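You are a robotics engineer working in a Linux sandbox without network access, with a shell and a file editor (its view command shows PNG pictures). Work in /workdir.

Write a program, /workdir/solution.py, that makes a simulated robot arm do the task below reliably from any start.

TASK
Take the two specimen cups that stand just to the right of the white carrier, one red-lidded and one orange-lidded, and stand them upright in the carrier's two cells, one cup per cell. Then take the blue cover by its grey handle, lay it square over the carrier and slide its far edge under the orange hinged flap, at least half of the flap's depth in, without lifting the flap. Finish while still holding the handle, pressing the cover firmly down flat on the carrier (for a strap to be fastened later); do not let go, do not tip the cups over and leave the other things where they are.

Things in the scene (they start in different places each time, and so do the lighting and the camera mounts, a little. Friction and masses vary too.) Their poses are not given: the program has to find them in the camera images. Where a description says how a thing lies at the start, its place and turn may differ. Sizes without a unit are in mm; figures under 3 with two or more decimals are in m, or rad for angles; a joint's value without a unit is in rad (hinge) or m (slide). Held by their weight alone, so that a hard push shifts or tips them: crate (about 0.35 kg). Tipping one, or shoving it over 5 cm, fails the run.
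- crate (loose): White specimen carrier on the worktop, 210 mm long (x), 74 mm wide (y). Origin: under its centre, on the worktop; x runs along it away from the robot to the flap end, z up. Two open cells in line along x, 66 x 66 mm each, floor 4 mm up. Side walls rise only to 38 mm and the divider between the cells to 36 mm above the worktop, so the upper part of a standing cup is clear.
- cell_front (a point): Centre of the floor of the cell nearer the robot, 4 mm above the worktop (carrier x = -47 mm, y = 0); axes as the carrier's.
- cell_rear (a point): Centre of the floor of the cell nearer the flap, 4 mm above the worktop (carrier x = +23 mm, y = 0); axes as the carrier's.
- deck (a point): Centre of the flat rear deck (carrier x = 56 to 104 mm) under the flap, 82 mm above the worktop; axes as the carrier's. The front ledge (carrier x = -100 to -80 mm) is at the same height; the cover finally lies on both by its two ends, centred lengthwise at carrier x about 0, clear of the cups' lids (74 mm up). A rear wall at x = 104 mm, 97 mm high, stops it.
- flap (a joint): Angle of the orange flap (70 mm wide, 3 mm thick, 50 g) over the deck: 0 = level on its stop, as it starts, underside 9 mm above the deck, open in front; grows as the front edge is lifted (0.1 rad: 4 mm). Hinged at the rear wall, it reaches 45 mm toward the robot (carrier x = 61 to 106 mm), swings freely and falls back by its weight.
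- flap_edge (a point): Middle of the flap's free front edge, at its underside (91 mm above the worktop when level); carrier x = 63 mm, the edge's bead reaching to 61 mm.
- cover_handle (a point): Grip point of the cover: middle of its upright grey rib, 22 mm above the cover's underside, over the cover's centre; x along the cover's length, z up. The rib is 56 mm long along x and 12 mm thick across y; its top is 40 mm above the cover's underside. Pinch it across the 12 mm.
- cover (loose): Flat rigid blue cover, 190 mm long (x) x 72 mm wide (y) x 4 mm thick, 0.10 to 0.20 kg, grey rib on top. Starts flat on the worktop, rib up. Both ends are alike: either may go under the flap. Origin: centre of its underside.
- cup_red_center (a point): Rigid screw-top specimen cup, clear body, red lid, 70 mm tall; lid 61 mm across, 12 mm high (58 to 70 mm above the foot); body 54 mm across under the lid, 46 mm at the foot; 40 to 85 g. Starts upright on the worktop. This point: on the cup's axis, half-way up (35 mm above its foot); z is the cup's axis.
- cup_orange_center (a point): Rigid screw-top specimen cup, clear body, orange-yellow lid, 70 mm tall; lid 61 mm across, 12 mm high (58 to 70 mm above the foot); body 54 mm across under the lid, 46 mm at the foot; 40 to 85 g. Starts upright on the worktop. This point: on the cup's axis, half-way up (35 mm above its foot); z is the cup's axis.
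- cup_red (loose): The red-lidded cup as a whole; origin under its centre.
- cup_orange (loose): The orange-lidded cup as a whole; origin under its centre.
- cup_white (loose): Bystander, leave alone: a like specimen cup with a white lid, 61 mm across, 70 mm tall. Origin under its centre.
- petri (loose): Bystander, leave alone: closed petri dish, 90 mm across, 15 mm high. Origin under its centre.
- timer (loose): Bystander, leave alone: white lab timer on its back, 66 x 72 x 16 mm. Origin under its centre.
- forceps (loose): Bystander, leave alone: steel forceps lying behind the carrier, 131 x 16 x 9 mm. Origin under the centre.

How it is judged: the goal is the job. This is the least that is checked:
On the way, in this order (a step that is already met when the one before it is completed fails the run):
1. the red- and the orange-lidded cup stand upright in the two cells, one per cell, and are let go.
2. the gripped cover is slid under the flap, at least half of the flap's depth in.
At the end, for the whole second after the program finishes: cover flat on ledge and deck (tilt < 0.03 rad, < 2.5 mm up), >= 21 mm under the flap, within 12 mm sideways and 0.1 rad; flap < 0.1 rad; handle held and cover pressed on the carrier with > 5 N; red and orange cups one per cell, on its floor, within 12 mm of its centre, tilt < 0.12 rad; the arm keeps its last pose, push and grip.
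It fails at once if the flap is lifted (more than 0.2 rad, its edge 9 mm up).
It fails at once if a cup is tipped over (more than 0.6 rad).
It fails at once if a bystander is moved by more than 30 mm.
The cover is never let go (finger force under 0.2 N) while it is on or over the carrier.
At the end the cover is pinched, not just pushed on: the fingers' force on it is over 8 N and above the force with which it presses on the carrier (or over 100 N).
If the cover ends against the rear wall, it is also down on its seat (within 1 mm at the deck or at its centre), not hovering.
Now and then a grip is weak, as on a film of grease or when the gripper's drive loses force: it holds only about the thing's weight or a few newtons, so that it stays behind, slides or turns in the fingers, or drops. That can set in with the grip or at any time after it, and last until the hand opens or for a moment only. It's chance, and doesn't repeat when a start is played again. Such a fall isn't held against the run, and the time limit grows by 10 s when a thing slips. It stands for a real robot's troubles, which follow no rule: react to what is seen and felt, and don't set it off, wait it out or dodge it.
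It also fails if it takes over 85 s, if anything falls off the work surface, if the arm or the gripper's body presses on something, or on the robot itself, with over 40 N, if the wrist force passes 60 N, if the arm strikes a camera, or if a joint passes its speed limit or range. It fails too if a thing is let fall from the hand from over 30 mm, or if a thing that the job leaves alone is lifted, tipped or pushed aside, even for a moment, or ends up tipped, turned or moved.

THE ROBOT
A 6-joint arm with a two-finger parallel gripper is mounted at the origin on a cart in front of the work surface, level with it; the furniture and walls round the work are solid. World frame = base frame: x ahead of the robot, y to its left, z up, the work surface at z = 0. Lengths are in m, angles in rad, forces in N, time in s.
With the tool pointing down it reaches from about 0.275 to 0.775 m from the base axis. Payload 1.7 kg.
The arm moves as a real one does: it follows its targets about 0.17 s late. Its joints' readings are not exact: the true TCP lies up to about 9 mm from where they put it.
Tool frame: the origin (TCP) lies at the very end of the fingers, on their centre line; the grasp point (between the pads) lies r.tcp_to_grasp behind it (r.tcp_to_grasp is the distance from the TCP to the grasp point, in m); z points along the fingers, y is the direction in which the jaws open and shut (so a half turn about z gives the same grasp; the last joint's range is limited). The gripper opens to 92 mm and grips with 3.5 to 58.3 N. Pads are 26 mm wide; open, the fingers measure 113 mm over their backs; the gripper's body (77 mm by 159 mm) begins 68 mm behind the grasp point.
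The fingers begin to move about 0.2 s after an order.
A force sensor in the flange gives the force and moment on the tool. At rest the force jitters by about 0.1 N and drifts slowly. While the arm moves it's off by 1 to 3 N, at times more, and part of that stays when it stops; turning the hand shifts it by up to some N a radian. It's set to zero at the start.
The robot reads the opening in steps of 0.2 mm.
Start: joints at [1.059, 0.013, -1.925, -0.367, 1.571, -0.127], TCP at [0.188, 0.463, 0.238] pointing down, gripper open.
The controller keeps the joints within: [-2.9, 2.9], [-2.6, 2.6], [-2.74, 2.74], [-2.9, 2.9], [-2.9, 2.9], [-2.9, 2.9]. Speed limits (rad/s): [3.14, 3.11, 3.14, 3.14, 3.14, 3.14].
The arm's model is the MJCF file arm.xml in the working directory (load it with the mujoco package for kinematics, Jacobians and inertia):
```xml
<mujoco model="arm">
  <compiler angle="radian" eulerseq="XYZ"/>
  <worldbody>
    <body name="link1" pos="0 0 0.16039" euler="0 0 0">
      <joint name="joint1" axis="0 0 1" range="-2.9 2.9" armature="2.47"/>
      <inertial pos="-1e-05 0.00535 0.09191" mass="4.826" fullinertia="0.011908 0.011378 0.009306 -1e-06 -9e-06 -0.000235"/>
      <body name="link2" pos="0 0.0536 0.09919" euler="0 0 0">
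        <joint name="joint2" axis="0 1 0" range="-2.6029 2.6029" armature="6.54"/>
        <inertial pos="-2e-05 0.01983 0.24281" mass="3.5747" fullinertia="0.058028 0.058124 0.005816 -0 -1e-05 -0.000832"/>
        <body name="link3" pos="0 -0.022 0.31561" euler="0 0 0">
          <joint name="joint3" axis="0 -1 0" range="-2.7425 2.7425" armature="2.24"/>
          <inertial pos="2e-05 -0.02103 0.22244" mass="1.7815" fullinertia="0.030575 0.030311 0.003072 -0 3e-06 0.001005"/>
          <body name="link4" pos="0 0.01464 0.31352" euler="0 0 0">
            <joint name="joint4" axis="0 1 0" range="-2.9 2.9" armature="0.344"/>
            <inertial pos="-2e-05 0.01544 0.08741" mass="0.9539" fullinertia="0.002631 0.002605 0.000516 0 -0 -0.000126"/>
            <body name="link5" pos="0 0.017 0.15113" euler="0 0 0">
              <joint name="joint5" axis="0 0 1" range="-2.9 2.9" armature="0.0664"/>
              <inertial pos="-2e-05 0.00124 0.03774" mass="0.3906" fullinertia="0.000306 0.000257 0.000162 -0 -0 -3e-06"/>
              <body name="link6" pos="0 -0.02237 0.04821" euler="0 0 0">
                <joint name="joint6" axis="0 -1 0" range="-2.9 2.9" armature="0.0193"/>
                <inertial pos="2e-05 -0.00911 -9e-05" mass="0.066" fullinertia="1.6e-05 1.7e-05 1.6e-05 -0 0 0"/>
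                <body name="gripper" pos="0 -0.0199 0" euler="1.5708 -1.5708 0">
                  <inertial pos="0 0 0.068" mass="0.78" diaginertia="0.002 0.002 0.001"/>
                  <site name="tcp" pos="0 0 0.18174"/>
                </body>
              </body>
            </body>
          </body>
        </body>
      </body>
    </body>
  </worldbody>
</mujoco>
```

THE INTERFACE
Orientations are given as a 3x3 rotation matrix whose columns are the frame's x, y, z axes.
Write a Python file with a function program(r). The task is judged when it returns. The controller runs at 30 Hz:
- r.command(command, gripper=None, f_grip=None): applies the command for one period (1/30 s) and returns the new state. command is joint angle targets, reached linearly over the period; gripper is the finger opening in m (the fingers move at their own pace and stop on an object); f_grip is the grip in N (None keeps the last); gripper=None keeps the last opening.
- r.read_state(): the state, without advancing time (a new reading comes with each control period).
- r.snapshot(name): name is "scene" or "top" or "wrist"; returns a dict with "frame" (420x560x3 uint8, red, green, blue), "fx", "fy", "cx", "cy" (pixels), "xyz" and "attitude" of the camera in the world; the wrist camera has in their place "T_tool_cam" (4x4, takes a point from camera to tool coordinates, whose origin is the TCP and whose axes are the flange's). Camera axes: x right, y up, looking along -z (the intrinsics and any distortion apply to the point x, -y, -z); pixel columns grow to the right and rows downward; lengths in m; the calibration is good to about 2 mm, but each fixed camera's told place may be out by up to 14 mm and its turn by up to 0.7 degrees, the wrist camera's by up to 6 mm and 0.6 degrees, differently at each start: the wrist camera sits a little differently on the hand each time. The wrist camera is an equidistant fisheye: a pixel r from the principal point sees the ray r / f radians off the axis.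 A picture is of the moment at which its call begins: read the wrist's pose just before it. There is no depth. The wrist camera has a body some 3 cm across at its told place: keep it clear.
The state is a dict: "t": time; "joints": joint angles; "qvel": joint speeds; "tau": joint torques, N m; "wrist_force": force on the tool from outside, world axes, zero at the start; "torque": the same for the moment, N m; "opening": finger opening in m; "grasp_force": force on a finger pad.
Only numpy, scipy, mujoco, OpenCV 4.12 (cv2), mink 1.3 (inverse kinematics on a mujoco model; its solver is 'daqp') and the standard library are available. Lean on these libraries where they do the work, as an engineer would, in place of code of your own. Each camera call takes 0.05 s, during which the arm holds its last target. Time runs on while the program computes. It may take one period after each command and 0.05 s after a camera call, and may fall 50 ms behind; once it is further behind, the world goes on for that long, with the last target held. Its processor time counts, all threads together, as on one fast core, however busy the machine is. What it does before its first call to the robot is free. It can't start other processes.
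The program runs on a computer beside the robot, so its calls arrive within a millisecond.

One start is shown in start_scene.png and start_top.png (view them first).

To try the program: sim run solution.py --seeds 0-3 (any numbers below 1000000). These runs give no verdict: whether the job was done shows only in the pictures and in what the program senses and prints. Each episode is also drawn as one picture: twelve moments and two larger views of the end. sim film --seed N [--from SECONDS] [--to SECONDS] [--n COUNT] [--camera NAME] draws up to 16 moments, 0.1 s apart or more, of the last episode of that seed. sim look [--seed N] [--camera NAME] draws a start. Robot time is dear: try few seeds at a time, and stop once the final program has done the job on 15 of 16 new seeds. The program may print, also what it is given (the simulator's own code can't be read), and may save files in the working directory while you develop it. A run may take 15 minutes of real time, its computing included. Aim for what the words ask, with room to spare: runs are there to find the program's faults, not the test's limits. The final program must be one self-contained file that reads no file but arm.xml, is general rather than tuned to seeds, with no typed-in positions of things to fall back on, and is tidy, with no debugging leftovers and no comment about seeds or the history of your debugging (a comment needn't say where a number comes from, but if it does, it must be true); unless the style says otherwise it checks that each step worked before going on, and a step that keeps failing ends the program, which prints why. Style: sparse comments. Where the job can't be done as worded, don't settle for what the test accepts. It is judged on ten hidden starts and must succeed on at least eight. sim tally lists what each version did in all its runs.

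```bash
cd /workdir; ls -la; cat arm.xml | head -5; sim --help; nproc
```

View /workdir/start_scene.png

View /workdir/start_top.png

```text
total 648
drwxr-xr-x  3 agent agent   4096 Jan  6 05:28 .
drwxr-xr-x 23 root  root    4096 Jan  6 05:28 ..
-rw-r--r--  1 agent agent   2080 Jan  1  1970 arm.xml
drwxr-xr-x  2 agent agent   4096 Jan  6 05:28 pics
-rw-r--r--  1 agent agent 374303 Jan  1  1970 start_scene.png
-rw-r--r--  1 agent agent 267588 Jan  1  1970 start_top.png
<mujoco model="arm">
  <compiler angle="radian" eulerseq="XYZ"/>
  <worldbody>
    <body name="link1" pos="0 0 0.16039" euler="0 0 0">
      <joint name="joint1" axis="0 0 1" range="-2.9 2.9" armature="2.47"/>
usage: sim [-h] {run,look,film,tally} ...

positional arguments:
  {run,look,film,tally}

options:
  -h, --help            show this help message and exit
4
```

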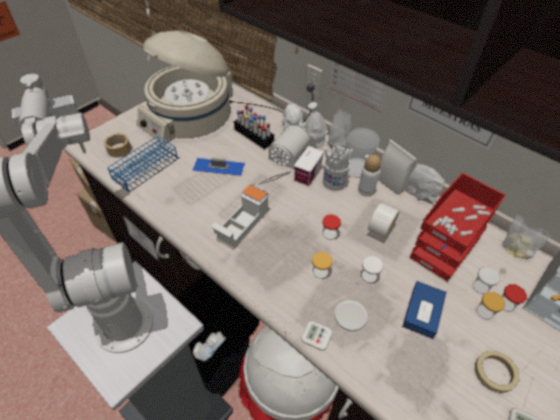

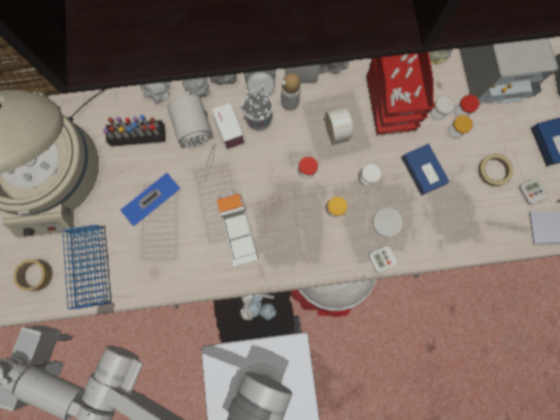

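```bash
cd /workdir; sim run --help; sim look --help; sim film --help; sim tally; ls pics; python3 -c "import matplotlib, PIL; print('ok')"; sim look --seed 1; sim look --seed 2 --camera top;  sim look --seed 2 --camera wrist
```

```text
usage: sim run [-h] [--seeds SEEDS] [--film] program

positional arguments:
  program

options:
  -h, --help     show this help message and exit
  --seeds SEEDS
  --film
usage: sim look [-h] [--seed SEED] [--camera CAMERA]

options:
  -h, --help       show this help message and exit
  --seed SEED
  --camera CAMERA
usage: sim film [-h] [--seed SEED] [--from START] [--to STOP] [--n N]
                [--camera CAMERA]

options:
  -h, --help       show this help message and exit
  --seed SEED
  --from START
  --to STOP
  --n N
  --camera CAMERA
no runs yet
picture: /workdir/pics/look_1.png
picture: /workdir/pics/look_2.png
picture: /workdir/pics/look_3.png
Traceback (most recent call last):
  File "<string>", line 1, in <module>
    import matplotlib, PIL; print('ok')
    ^^^^^^^^^^^^^^^^^^^^^^
ModuleNotFoundError: No module named 'matplotlib'
```

View /workdir/pics/look_1.png

View /workdir/pics/look_2.png

View /workdir/pics/look_3.png

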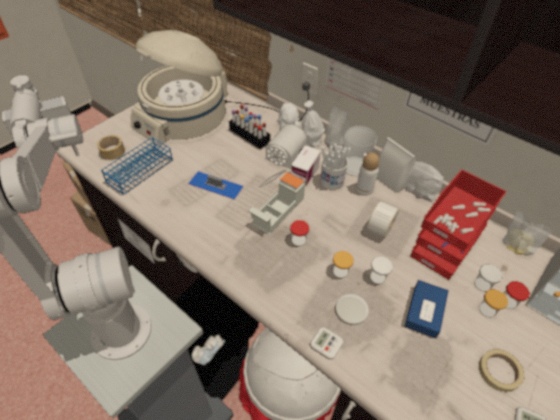

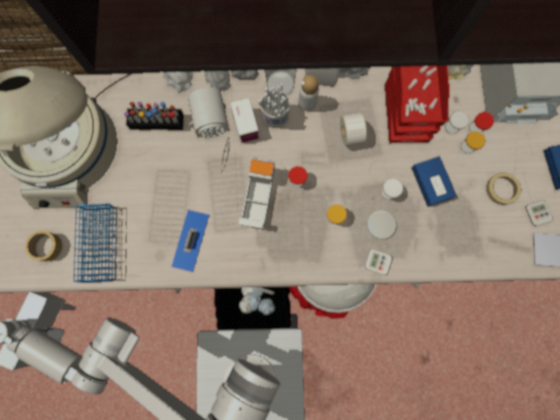

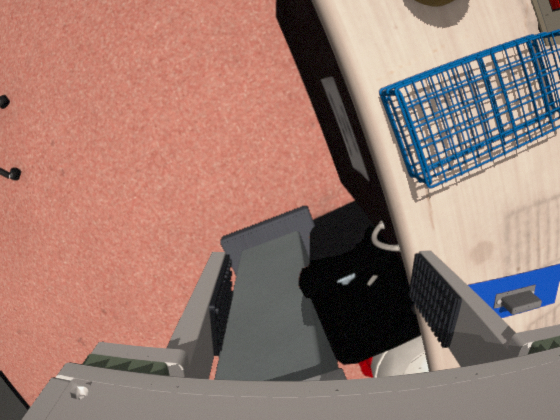

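```bash
cd /workdir; mkdir -p d; cat > probe0.py <<'E'
import pickle, numpy as np, time
def program(r):
    out={n:r.snapshot(n) for n in ("scene","top","wrist")}
    out['s']=r.read_state()
    for n in ("scene","top","wrist"): print(n,{k:v for k,v in out[n].items() if k!='frame'})
    print(out['s'], r.tcp_to_grasp, [a for a in dir(r) if not a.startswith('_')])
    pickle.dump(out,open('d/p0_%d.pkl'%(time.time()*1000),'wb'))
E
sim run probe0.py --seeds 0-1; ls d
```

```text
seed 0: ran (1.45 s)
  peaks (forces smoothed over 0.04 s; joint_speed as a share of its limit): {'wrist_N': 0.02, 'joint_speed': 0.0}
  printed:
    scene {'fx': 424.16846268830875, 'fy': 424.16846268830875, 'cx': 274.87475996345194, 'cy': 213.206541217242, 'xyz': array([-0.1184123 , -0.67684413,  1.09655133]), 'attitude': array([[ 0.64519539,  0.59819415, -0.47527537],
           [-0.76347583,  0.48138012, -0.43055526],
           [-0.02876753,  0.64065353,  0.76729101]])}
    top {'fx': 438.44053429083516, 'fy': 438.44053429083516, 'cx': 276.55461180604544, 'cy': 205.87451827989355, 'xyz': array([ 0.26499436, -0.07704069,  1.37083851]), 'attitude': array([[-9.93183569e-03,  9.77555379e-01, -2.10444388e-01],
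           [-9.99950585e-01, -9.61865118e-03,  2.51173584e-03],
           [ 4.31169719e-04,  2.10458935e-01,  9.77602604e-01]])}
    wrist {'fx': 363.20949046200144, 'fy': 363.20949046200144, 'cx': 272.2991844564607, 'cy': 207.9540085801076, 'T_tool_cam': array([[-1.02597804e-03,  9.62817363e-01,  2.70151204e-01,
             7.52771059e-02],
           [ 9.99999281e-01,  1.15537259e-03, -3.19952258e-04,
            -2.55421977e-02],
           [-6.20180885e-04,  2.70150681e-01, -9.62817857e-01,
            -1.62067945e-01],
           [ 0.00000000e+00,  0.00000000e+00,  0.00000000e+00,
             1.00000000e+00]])}
    {'t': 0.15, 'joints': array([ 1.05921829,  0.01330142, -1.92601718, -0.36718792,  1.57078373,
           -0.1268018 ]), 'qvel': array([-0.00102305, -0.00027857, -0.00192558,  0.00026928, -0.00075187,
           -0.00028906]), 'tau': array([-2.57180749e-03, -1.35400441e+01,  1.29928931e+01, -3.14574498e+00,
            5.51561492e-02,  5.01545995e-02]), 'wrist_force': array([-0.03138946,  0.08957448, -0.07032004]), 'torque': array([-0.00140214,  0.00587607, -0.00565801]), 'grasp_force': 0.0, 'opening': 0.09196} 0.0115 ['MotionError', 'command', 'read_state', 'snapshot', 'tcp_to_grasp']
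seed 1: ran (1.45 s)
  peaks (forces smoothed over 0.04 s; joint_speed as a share of its limit): {'wrist_N': 0.02, 'joint_speed': 0.0}
  printed:
    scene {'fx': 424.16846268830875, 'fy': 424.16846268830875, 'cx': 274.87475996345194, 'cy': 213.206541217242, 'xyz': array([-0.09878028, -0.65612251,  1.09155878]), 'attitude': array([[ 0.65859315,  0.57327255, -0.48745631],
           [-0.75248405,  0.4976093 , -0.43145423],
           [-0.00477808,  0.65095589,  0.75910052]])}
    top {'fx': 438.44053429083516, 'fy': 438.44053429083516, 'cx': 276.55461180604544, 'cy': 205.87451827989355, 'xyz': array([ 0.25487638, -0.08471141,  1.3600028 ]), 'attitude': array([[-0.01869447,  0.98214774, -0.18717993],
           [-0.99982307, -0.01875437,  0.00145098],
           [-0.00208537,  0.18717394,  0.98232457]])}
    wrist {'fx': 363.20949046200144, 'fy': 363.20949046200144, 'cx': 272.2991844564607, 'cy': 207.9540085801076, 'T_tool_cam': array([[-1.02597804e-03,  9.62817363e-01,  2.70151204e-01,
             7.52770117e-02],
           [ 9.99999281e-01,  1.15537259e-03, -3.19952258e-04,
            -2.55402608e-02],
           [-6.20180885e-04,  2.70150681e-01, -9.62817857e-01,
            -1.62072750e-01],
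           [ 0.00000000e+00,  0.00000000e+00,  0.00000000e+00,
             1.00000000e+00]])}
    {'t': 0.15, 'joints': array([ 1.05918872,  0.01327387, -1.92601191, -0.36720315,  1.57079384,
           -0.12679053]), 'qvel': array([-3.78719057e-04,  3.56233605e-04, -3.56060796e-04, -1.94630521e-03,
           -6.49121318e-04, -9.56080377e-05]), 'tau': array([  0.051753  , -13.46041725,  13.07174846,  -3.12496099,
             0.03712379,  -0.05090463]), 'wrist_force': array([ 0.08894187, -0.02978739,  0.02038709]), 'torque': array([-0.00229913, -0.00294495,  0.00788909]), 'grasp_force': 0.0, 'opening': 0.09196} 0.0115 ['MotionError', 'command', 'read_state', 'snapshot', 'tcp_to_grasp']
2 run
p0_1799213393221.pkl
p0_1799213393741.pkl
```

```bash
cd /workdir; for s in $(seq 0 15); do p=$(sim look --seed $s --camera top | awk '{print $2}'); cp $p d/top_$s.png; done; python3 - <<'E'
import cv2,numpy as np
ims=[cv2.imread(f'd/top_{s}.png')[90:310,90:430] for s in range(16)]
cv2.imwrite('d/m.png',np.vstack([np.hstack(ims[i*4:i*4+4]) for i in range(4)]))
import mujoco
m=mujoco.MjModel.from_xml_path('arm.xml');d=mujoco.MjData(m)
d.qpos[:]=[1.059, 0.013, -1.925, -0.367, 1.571, -0.127];mujoco.mj_forward(m,d);print(d.site_xpos,d.site_xmat.reshape(3,3))
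E
```

View /workdir/d/m.png

```text
[[0.18774391 0.46345389 0.23855689]] [[ 3.75373764e-01  9.26873486e-01 -2.80728140e-04]
 [ 9.26873511e-01 -3.75373798e-01 -7.64491795e-05]
 [-1.76236706e-04 -2.31502461e-04 -9.99999958e-01]]
```

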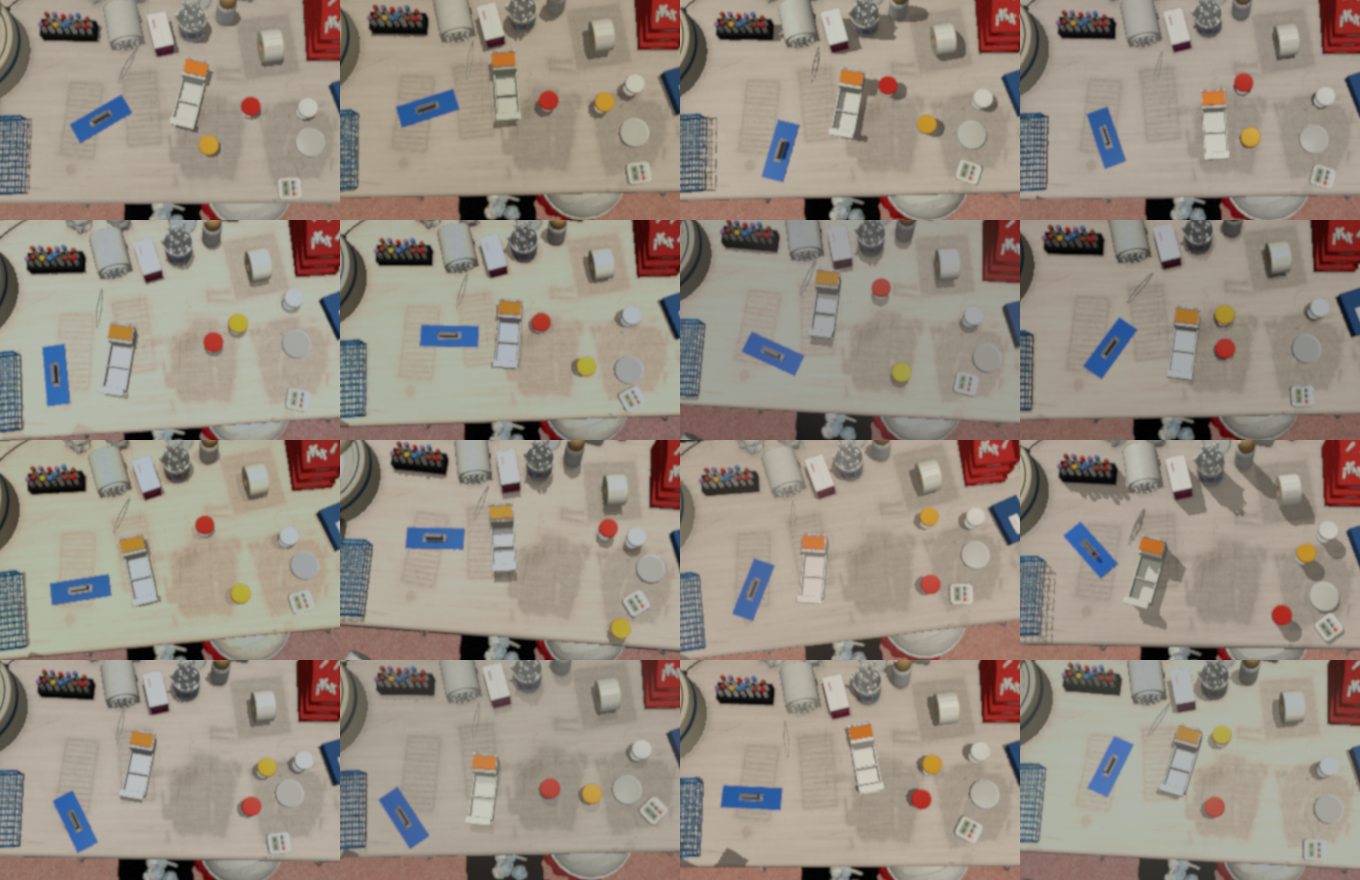

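```bash
cd /workdir; cat > t1.py <<'E'
import cv2,numpy as np,pickle,glob
p=pickle.load(open(sorted(glob.glob('d/p0_*'))[0],'rb'))
cam=p['top']
def rect(cam,img,z,res=0.002):
    xs=np.arange(0.80,0.2,-res); ys=np.arange(0.6,-0.6,-res)
    X,Y=np.meshgrid(xs,ys,indexing='ij')
    P=(np.stack([X,Y,0*X+z],-1)-cam['xyz'])@cam['attitude']
    u=cam['cx']+cam['fx']*P[...,0]/-P[...,2]; v=cam['cy']+cam['fy']*P[...,1]/P[...,2]
    return cv2.remap(img,u.astype('f4'),v.astype('f4'),cv2.INTER_LINEAR)
for s in range(16):
    im=cv2.imread(f'd/top_{s}.png')[...,::-1].copy()
    R=rect(cam,im,0.07).astype('f4')
    med=np.median(R[80:230,150:450].reshape(-1,3),0)
    B=np.clip(R/med*np.array([0.66,0.61,0.57]),0,1).astype('f4')
    hsv=cv2.cvtColor(B,cv2.COLOR_RGB2HSV)
    n,lab,st,c=cv2.connectedComponentsWithStats(((hsv[...,1]>0.45)&(hsv[...,2]>0.3)).astype('u1'))
    print(s,med)
    for i in range(1,n):
        if st[i,4]>350:
            m=lab==i; h=hsv[m]; hh=(h[:,0]+60)%360-60
            print('   xy %.3f %.3f area %d hsv %.0f %.2f %.2f'%(0.8-c[i,1]*.002,0.6-c[i,0]*.002,st[i,4]*4,np.median(hh),np.median(h[:,1]),np.median(h[:,2])), np.round(np.array(cv2.minAreaRect(np.argwhere(m))[1])*2))
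    if s==0: cv2.imwrite('d/m.png',cv2.resize(B[...,::-1]*255,None,fx=2,fy=2))
E
python3 t1.py
```

View /workdir/d/m.png

```text
0 [167. 156. 144.]
   xy 0.729 -0.525 area 16336 hsv 3 0.78 0.52 [140. 132.]
   xy 0.652 -0.116 area 2864 hsv 28 0.77 0.80 [71. 42.]
   xy 0.550 -0.567 area 5412 hsv 213 0.61 0.44 [128.  76.]
   xy 0.498 0.171 area 8756 hsv 215 0.70 0.62 [ 62. 174.]
   xy 0.527 -0.279 area 2684 hsv 4 0.79 0.68 [56. 58.]
   xy 0.412 -0.150 area 2872 hsv 41 0.73 0.76 [59. 58.]
1 [162. 150. 133.]
   xy 0.754 -0.512 area 14784 hsv 2 0.79 0.52 [ 96. 164.]
   xy 0.680 -0.018 area 3020 hsv 27 0.77 0.77 [43. 70.]
   xy 0.587 -0.556 area 6760 hsv 213 0.62 0.43 [130.  80.]
   xy 0.531 0.212 area 9104 hsv 216 0.74 0.64 [ 64. 176.]
   xy 0.549 -0.152 area 2808 hsv 4 0.78 0.71 [58. 58.]
   xy 0.540 -0.321 area 2792 hsv 41 0.74 0.77 [58. 58.]
   xy 0.231 -0.143 area 2048 hsv -0 0.77 0.42 [113.  34.]
2 [170. 158. 144.]
   xy 0.748 -0.513 area 15700 hsv 2 0.79 0.52 [106. 162.]
   xy 0.621 -0.042 area 2748 hsv 29 0.78 0.76 [70. 41.]
   xy 0.578 -0.555 area 7032 hsv 214 0.62 0.44 [128.  88.]
   xy 0.595 -0.152 area 2672 hsv 4 0.81 0.68 [60. 54.]
   xy 0.473 -0.265 area 2716 hsv 41 0.77 0.74 [58. 56.]
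   xy 0.403 0.170 area 8360 hsv 217 0.61 0.66 [ 62. 169.]
   xy 0.228 -0.150 area 1980 hsv -1 0.80 0.48 [100.  32.]
3 [167. 155. 145.]
   xy 0.744 -0.521 area 15032 hsv 3 0.78 0.50 [150. 110.]
   xy 0.576 -0.562 area 5852 hsv 214 0.61 0.42 [127.  80.]
   xy 0.603 -0.200 area 2632 hsv 4 0.75 0.68 [56. 56.]
   xy 0.557 -0.107 area 2800 hsv 27 0.75 0.80 [41. 69.]
   xy 0.443 0.214 area 8432 hsv 215 0.65 0.60 [170.  62.]
   xy 0.435 -0.214 area 2752 hsv 42 0.69 0.77 [55. 59.]
   xy 0.227 -0.154 area 1768 hsv -1 0.78 0.43 [93. 30.]
4 [179. 173. 159.]
   xy 0.740 -0.509 area 14864 hsv 1 0.78 0.47 [174. 116.]
   xy 0.571 -0.553 area 6980 hsv 214 0.61 0.43 [129.  81.]
   xy 0.537 -0.241 area 2588 hsv 50 0.72 0.66 [56. 54.]
   xy 0.516 0.113 area 2644 hsv 34 0.74 0.66 [68. 40.]
   xy 0.481 -0.165 area 2748 hsv 5 0.76 0.65 [58. 58.]
   xy 0.392 0.301 area 8872 hsv 214 0.71 0.62 [172.  63.]
5 [172. 165. 149.]
   xy 0.737 -0.515 area 14140 hsv 1 0.78 0.47 [166. 118.]
   xy 0.568 -0.554 area 6760 hsv 214 0.61 0.43 [125.  78.]
   xy 0.589 -0.035 area 2524 hsv 34 0.73 0.66 [68. 39.]
   xy 0.543 -0.130 area 2592 hsv 5 0.75 0.66 [56. 54.]
   xy 0.506 0.146 area 8272 hsv 216 0.70 0.64 [169.  60.]
   xy 0.406 -0.259 area 2540 hsv 53 0.67 0.66 [55. 56.]
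6 [157. 150. 141.]
   xy 0.723 -0.526 area 15288 hsv 3 0.65 0.48 [148. 138.]
   xy 0.685 0.033 area 2504 hsv 35 0.63 0.66 [66. 39.]
   xy 0.651 -0.133 area 2380 hsv 6 0.62 0.66 [54. 52.]
   xy 0.454 0.194 area 8064 hsv 220 0.57 0.62 [170.  59.]
   xy 0.391 -0.186 area 2512 hsv 54 0.58 0.67 [54. 54.]
   xy 0.228 -0.126 area 1548 hsv 2 0.60 0.40 [87. 28.]
7 [154. 143. 132.]
   xy 0.749 -0.509 area 13844 hsv 2 0.80 0.48 [176. 102.]
   xy 0.576 -0.548 area 7532 hsv 214 0.65 0.42 [129.  80.]
   xy 0.566 -0.141 area 2772 hsv 48 0.73 0.69 [58. 56.]
   xy 0.563 -0.027 area 2796 hsv 35 0.74 0.69 [69. 41.]
   xy 0.471 0.202 area 9476 hsv 217 0.74 0.65 [ 64. 177.]
   xy 0.462 -0.139 area 2884 hsv 5 0.74 0.69 [58. 60.]
   xy 0.227 -0.126 area 1792 hsv -1 0.82 0.38 [96. 31.]
8 [176. 169. 150.]
   xy 0.755 -0.494 area 13792 hsv 1 0.78 0.45 [184.  98.]
   xy 0.594 -0.549 area 7064 hsv 214 0.60 0.43 [126.  80.]
   xy 0.597 -0.143 area 2532 hsv 5 0.78 0.66 [54. 54.]
   xy 0.541 0.078 area 2648 hsv 37 0.73 0.66 [39. 69.]
   xy 0.407 0.230 area 8320 hsv 216 0.67 0.60 [ 60. 172.]
   xy 0.386 -0.242 area 2560 hsv 52 0.68 0.66 [56. 54.]
   xy 0.222 -0.153 area 1440 hsv -2 0.86 0.44 [77. 26.]
9 [175. 164. 151.]
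   xy 0.706 -0.541 area 14284 hsv 2 0.78 0.50 [130. 164.]
   xy 0.640 -0.009 area 2556 hsv 39 0.65 0.68 [39. 65.]
   xy 0.583 -0.335 area 2488 hsv 5 0.72 0.68 [54. 55.]
   xy 0.561 0.190 area 8092 hsv 216 0.64 0.61 [170.  60.]
   xy 0.522 -0.566 area 5216 hsv 214 0.62 0.43 [127.  69.]
   xy 0.282 -0.353 area 2648 hsv 49 0.69 0.68 [56. 56.]
10 [173. 159. 146.]
   xy 0.765 -0.465 area 11700 hsv 2 0.78 0.52 [182.  82.]
   xy 0.611 -0.531 area 7296 hsv 213 0.61 0.43 [125.  80.]
   xy 0.620 -0.278 area 2544 hsv 41 0.73 0.74 [54. 55.]
   xy 0.546 0.075 area 2568 hsv 25 0.67 0.76 [67. 39.]
   xy 0.407 0.250 area 7696 hsv 219 0.57 0.62 [ 59. 168.]
   xy 0.413 -0.273 area 2536 hsv 5 0.67 0.71 [54. 56.]
   xy 0.226 -0.158 area 1872 hsv 3 0.60 0.47 [115.  33.]
11 [163. 152. 141.]
   xy 0.721 -0.522 area 19456 hsv 2 0.79 0.53 [148. 152.]
   xy 0.527 0.263 area 9180 hsv 216 0.72 0.69 [173.  63.]
   xy 0.533 -0.561 area 6056 hsv 214 0.62 0.45 [129.  86.]
   xy 0.535 0.079 area 2876 hsv 27 0.79 0.77 [70. 42.]
   xy 0.505 -0.385 area 2708 hsv 41 0.78 0.76 [56. 56.]
   xy 0.322 -0.302 area 2736 hsv 4 0.81 0.70 [56. 56.]
12 [172. 162. 151.]
   xy 0.725 -0.519 area 15740 hsv 2 0.79 0.52 [162. 134.]
   xy 0.618 0.049 area 2580 hsv 34 0.74 0.71 [67. 40.]
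   xy 0.547 -0.552 area 6980 hsv 214 0.63 0.43 [125.  78.]
   xy 0.523 -0.327 area 2520 hsv 48 0.69 0.71 [54. 55.]
   xy 0.373 0.245 area 8780 hsv 215 0.68 0.63 [170.  62.]
   xy 0.407 -0.275 area 2532 hsv 5 0.69 0.70 [54. 56.]
13 [163. 154. 141.]
   xy 0.755 -0.526 area 12948 hsv 3 0.67 0.52 [142.  92.]
   xy 0.593 -0.569 area 4000 hsv 218 0.46 0.44 [125.  67.]
   xy 0.546 0.041 area 2720 hsv 26 0.67 0.79 [69. 40.]
   xy 0.462 -0.154 area 2716 hsv 5 0.65 0.72 [56. 56.]
   xy 0.384 0.279 area 8536 hsv 219 0.60 0.63 [171.  62.]
   xy 0.444 -0.278 area 2716 hsv 40 0.65 0.77 [58. 56.]
   xy 0.232 -0.165 area 1756 hsv 2 0.60 0.44 [113.  32.]
14 [173. 159. 145.]
   xy 0.723 -0.521 area 16924 hsv 2 0.78 0.55 [152. 138.]
   xy 0.639 -0.070 area 2624 hsv 28 0.78 0.73 [39. 70.]
   xy 0.548 -0.561 area 6068 hsv 214 0.62 0.42 [130.  80.]
   xy 0.534 -0.283 area 2716 hsv 41 0.76 0.74 [58. 56.]
   xy 0.443 0.257 area 8972 hsv 215 0.75 0.62 [173.  62.]
   xy 0.429 -0.245 area 2756 hsv 4 0.78 0.68 [58. 56.]
15 [174. 169. 156.]
   xy 0.713 -0.537 area 14004 hsv 3 0.67 0.48 [132. 148.]
   xy 0.631 -0.030 area 2516 hsv 33 0.61 0.66 [67. 39.]
   xy 0.628 -0.134 area 2448 hsv 50 0.61 0.66 [56. 52.]
   xy 0.537 0.202 area 7888 hsv 220 0.55 0.65 [ 60. 171.]
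   xy 0.558 -0.569 area 2808 hsv 217 0.46 0.44 [80. 63.]
   xy 0.408 -0.108 area 2616 hsv 7 0.60 0.66 [55. 56.]
[ WARN:0@0.054] global loadsave.cpp:1063 imwrite_ Unsupported depth image for selected encoder is fallbacked to CV_8U.
```

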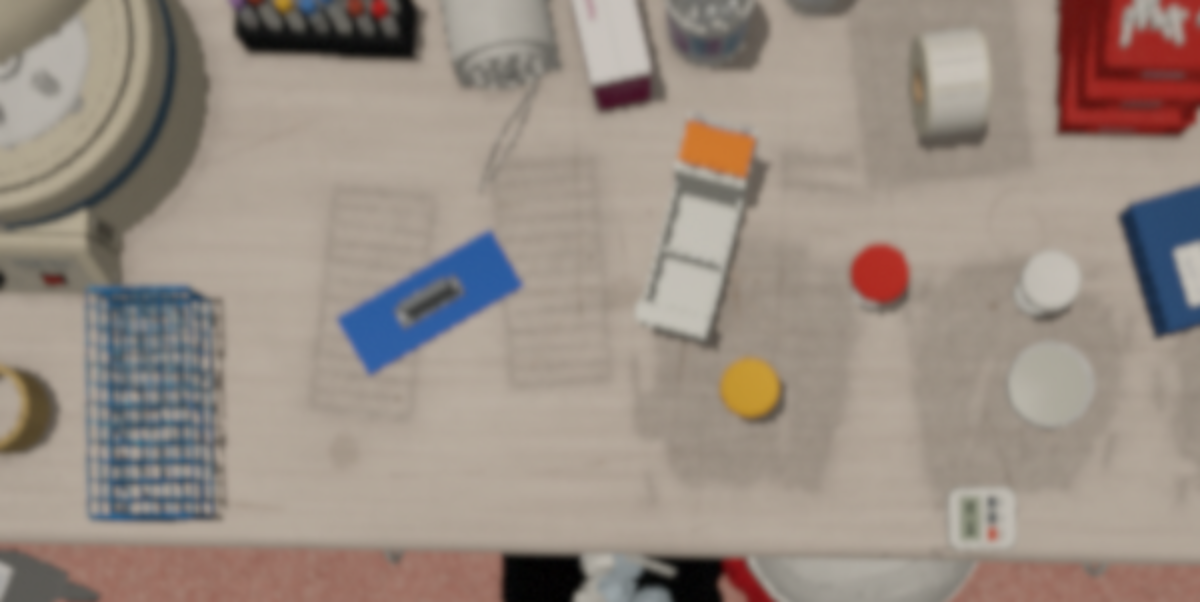

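```bash
cd /workdir; cat > base.py <<'E'
import cv2
import mink
import mujoco
import numpy as np
from scipy.optimize import least_squares
from scipy.spatial.transform import Rotation

cv2.setNumThreads(1)
DT = 1 / 30
MODEL = mujoco.MjModel.from_xml_path("arm.xml")
DATA = mujoco.MjData(MODEL)

def pose(p, R=np.eye(3)):
    T = np.eye(4)
    T[:3, :3], T[:3, 3] = R, p
    return T

def turn(yaw):
    return Rotation.from_euler("z", yaw).as_matrix()

def down(p, yaw):
    return pose(p, turn(yaw) @ np.diag([1.0, -1.0, -1.0]))

def fk(q):
    DATA.qpos[:] = q
    mujoco.mj_kinematics(MODEL, DATA)
    return pose(DATA.site_xpos[0], DATA.site_xmat[0].reshape(3, 3))

class Arm:
    def __init__(self, r):
        self.r = r
        self.state = r.read_state()
        self.q = self.state["joints"].copy()
        self.config = mink.Configuration(MODEL)
        self.task = mink.FrameTask("tcp", "site", 1.0, 0.5)
        self.log=[]
    def ik(self, T, q):
        self.config.update(q)
        self.task.set_target(mink.SE3.from_matrix(T))
        for _ in range(20):
            step = mink.solve_ik(self.config, [self.task], 1.0, "daqp", damping=1e-6)
            self.config.integrate_inplace(step, 1.0)
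            if np.abs(step).max() < 2e-3:
                break
        return self.config.q.copy()
    def step(self, **kw):
        self.state=self.r.command(self.q, **kw); self.log.append((self.q.copy(),self.state))
    def wait(self,t,**kw):
        for _ in range(int(round(t/DT))): self.step(**kw)
    def move(self, T, speed=0.3):
        A=fk(self.q)
        rv=Rotation.from_matrix(T[:3,:3]@A[:3,:3].T).as_rotvec()
        d=T[:3,3]-A[:3,3]
        n=int(np.ceil(max(np.linalg.norm(d)/speed, np.linalg.norm(rv)/1.2, 0.4)/DT))
        for i in range(1,n+1):
            s=0.5-0.5*np.cos(np.pi*i/n)
            self.q=self.ik(pose(A[:3,3]+s*d, Rotation.from_rotvec(s*rv).as_matrix()@A[:3,:3]),self.q)
            self.step()
    def look(self):
        s=self.r.read_state(); c=self.r.snapshot('wrist'); c['state']=s
        return c

def coarse(cam):
    res=0.002; z=0.07
    X,Y=np.meshgrid(np.arange(0.80,0.2,-res),np.arange(0.6,-0.6,-res),indexing='ij')
    P=(np.stack([X,Y,0*X+z],-1)-cam['xyz'])@cam['attitude']
    u=cam['cx']+cam['fx']*P[...,0]/-P[...,2]; v=cam['cy']+cam['fy']*P[...,1]/P[...,2]
    R=cv2.remap(cam['frame'],u.astype('f4'),v.astype('f4'),cv2.INTER_LINEAR).astype('f4')
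    med=np.median(R[80:230,150:450].reshape(-1,3),0)
    hsv=cv2.cvtColor(np.clip(R/med*np.array([0.66,0.61,0.57]),0,1).astype('f4'),cv2.COLOR_RGB2HSV)
    n,lab,st,c=cv2.connectedComponentsWithStats(((hsv[...,1]>0.42)&(hsv[...,2]>0.3)).astype('u1'))
    o={}
    for i in range(1,n):
        m=lab==i
        if st[i,4]<400: continue
        h=np.median((hsv[m][:,0]+60)%360-60); pts=np.c_[X[m],Y[m]]; ce=pts.mean(0)
        w,V=np.linalg.eigh(np.cov(pts.T)); L=np.sqrt(12*w); a=np.arctan2(V[1,1],V[0,1])
        if np.hypot(*ce)>0.75 or ce[0]<0.25: continue
        if h>180 and L[1]>0.15 and L[0]<0.08: o['cover']=(ce,(a+np.pi/2)%np.pi-np.pi/2)
        elif h<15 and L[1]/L[0]<1.2 and L[1]<.07: o['red']=(ce,0)
        elif 15<h<70 and L[1]/L[0]<1.2: o['orange']=(ce,0)
        elif 15<h<70: o['flap']=(ce,a%np.pi-np.pi/2)
    return o
E
cat base.py > probe1.py; cat >> probe1.py <<'E'
import pickle,time
def program(r):
    a=Arm(r); top=r.snapshot('top'); scene=r.snapshot('scene'); o=coarse(top); print(o)
    views=[]
    def see(name,p,yaw,tilt=None):
        T=down(p,yaw)
        if tilt is not None: T[:3,:3]=T[:3,:3]@Rotation.from_rotvec(tilt).as_matrix()
        a.move(T); a.wait(0.6); v=a.look(); v['name']=name; views.append(v)
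    c,y=o['cover']
    see('cover',[*c,0.16],y); see('cover',[*c,0.10],y);
    see('cover',[*c,0.16],y-np.sign(y)*1.5)
    f,y=o['flap']; e=np.array([np.cos(y),np.sin(y)]); cr=f-0.083*e
    see('crate',[*cr,0.2],y); see('crate',[*cr,0.13],y); see('crate',[*(cr+0.03*e),0.15],y+1.4); see('crate',[*(cr+0.03*e),0.15],y);see('crate',[*(cr+0.03*e),0.15],y-1.4)
    see('crate',[*(cr-0.04*e),0.16],y,[0,0.35,0])
    for k in ('red','orange'):
        c,_=o[k]
        see(k,[*c,0.16],0); see(k,[*c,0.11],0); see(k,[*c,0.14],-1.4)
    for g in (0.06,0.012):
        a.wait(1.2,gripper=g); v=a.look(); v['name']='g';views.append(v)
    pickle.dump(dict(top=top,scene=scene,o=o,views=views,log=a.log),open('d/p1_%d.pkl'%(time.time()*1000),'wb'))
E
sim run probe1.py --seeds 0,11,6; ls d
```

```text
seed 0: ran (28.35 s)
  peaks (forces smoothed over 0.04 s; joint_speed as a share of its limit): {'wrist_N': 1.52, 'joint_speed': 0.58}
  printed:
    {'flap': (array([ 0.69925618, -0.10918596]), np.float64(-0.2637126903244338)), 'cover': (array([0.54004239, 0.1800891 ]), np.float64(-1.030132339133237)), 'red': (array([ 0.57382961, -0.27580168]), 0), 'orange': (array([ 0.45598945, -0.14468865]), 0)}
seed 11: ran (28.32 s)
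  peaks (forces smoothed over 0.04 s; joint_speed as a share of its limit): {'wrist_N': 1.4, 'joint_speed': 0.58}
  printed:
    {'cover': (array([0.54535108, 0.26424459]), np.float64(0.7569935004054575)), 'flap': (array([0.56017632, 0.07951842]), np.float64(-0.250972233553304)), 'orange': (array([ 0.54667961, -0.38977254]), 0), 'red': (array([ 0.35814085, -0.31217465]), 0)}
seed 6: ran (27.65 s)
  peaks (forces smoothed over 0.04 s; joint_speed as a share of its limit): {'wrist_N': 1.57, 'joint_speed': 0.71}
  printed:
    {'flap': (array([0.69657803, 0.03414451]), np.float64(-0.04036324174632844)), 'red': (array([ 0.67571385, -0.13855403]), 0), 'cover': (array([0.44445397, 0.17956153]), np.float64(1.2051960624415656)), 'orange': (array([ 0.41145661, -0.21413371]), 0)}
seed 0 drawn, picture: /workdir/pics/film_5_0.png
seed 6 drawn, picture: /workdir/pics/film_5_6.png
seed 11 drawn, picture: /workdir/pics/film_5_11.png
3 run
m.png
p0_1799213393221.pkl
p0_1799213393741.pkl
p1_1799213568311.pkl
p1_1799213569055.pkl
p1_1799213570375.pkl
top_0.png
top_1.png
top_10.png
top_11.png
top_12.png
top_13.png
top_14.png
top_15.png
top_2.png
top_3.png
top_4.png
top_5.png
top_6.png
top_7.png
top_8.png
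top_9.png
```

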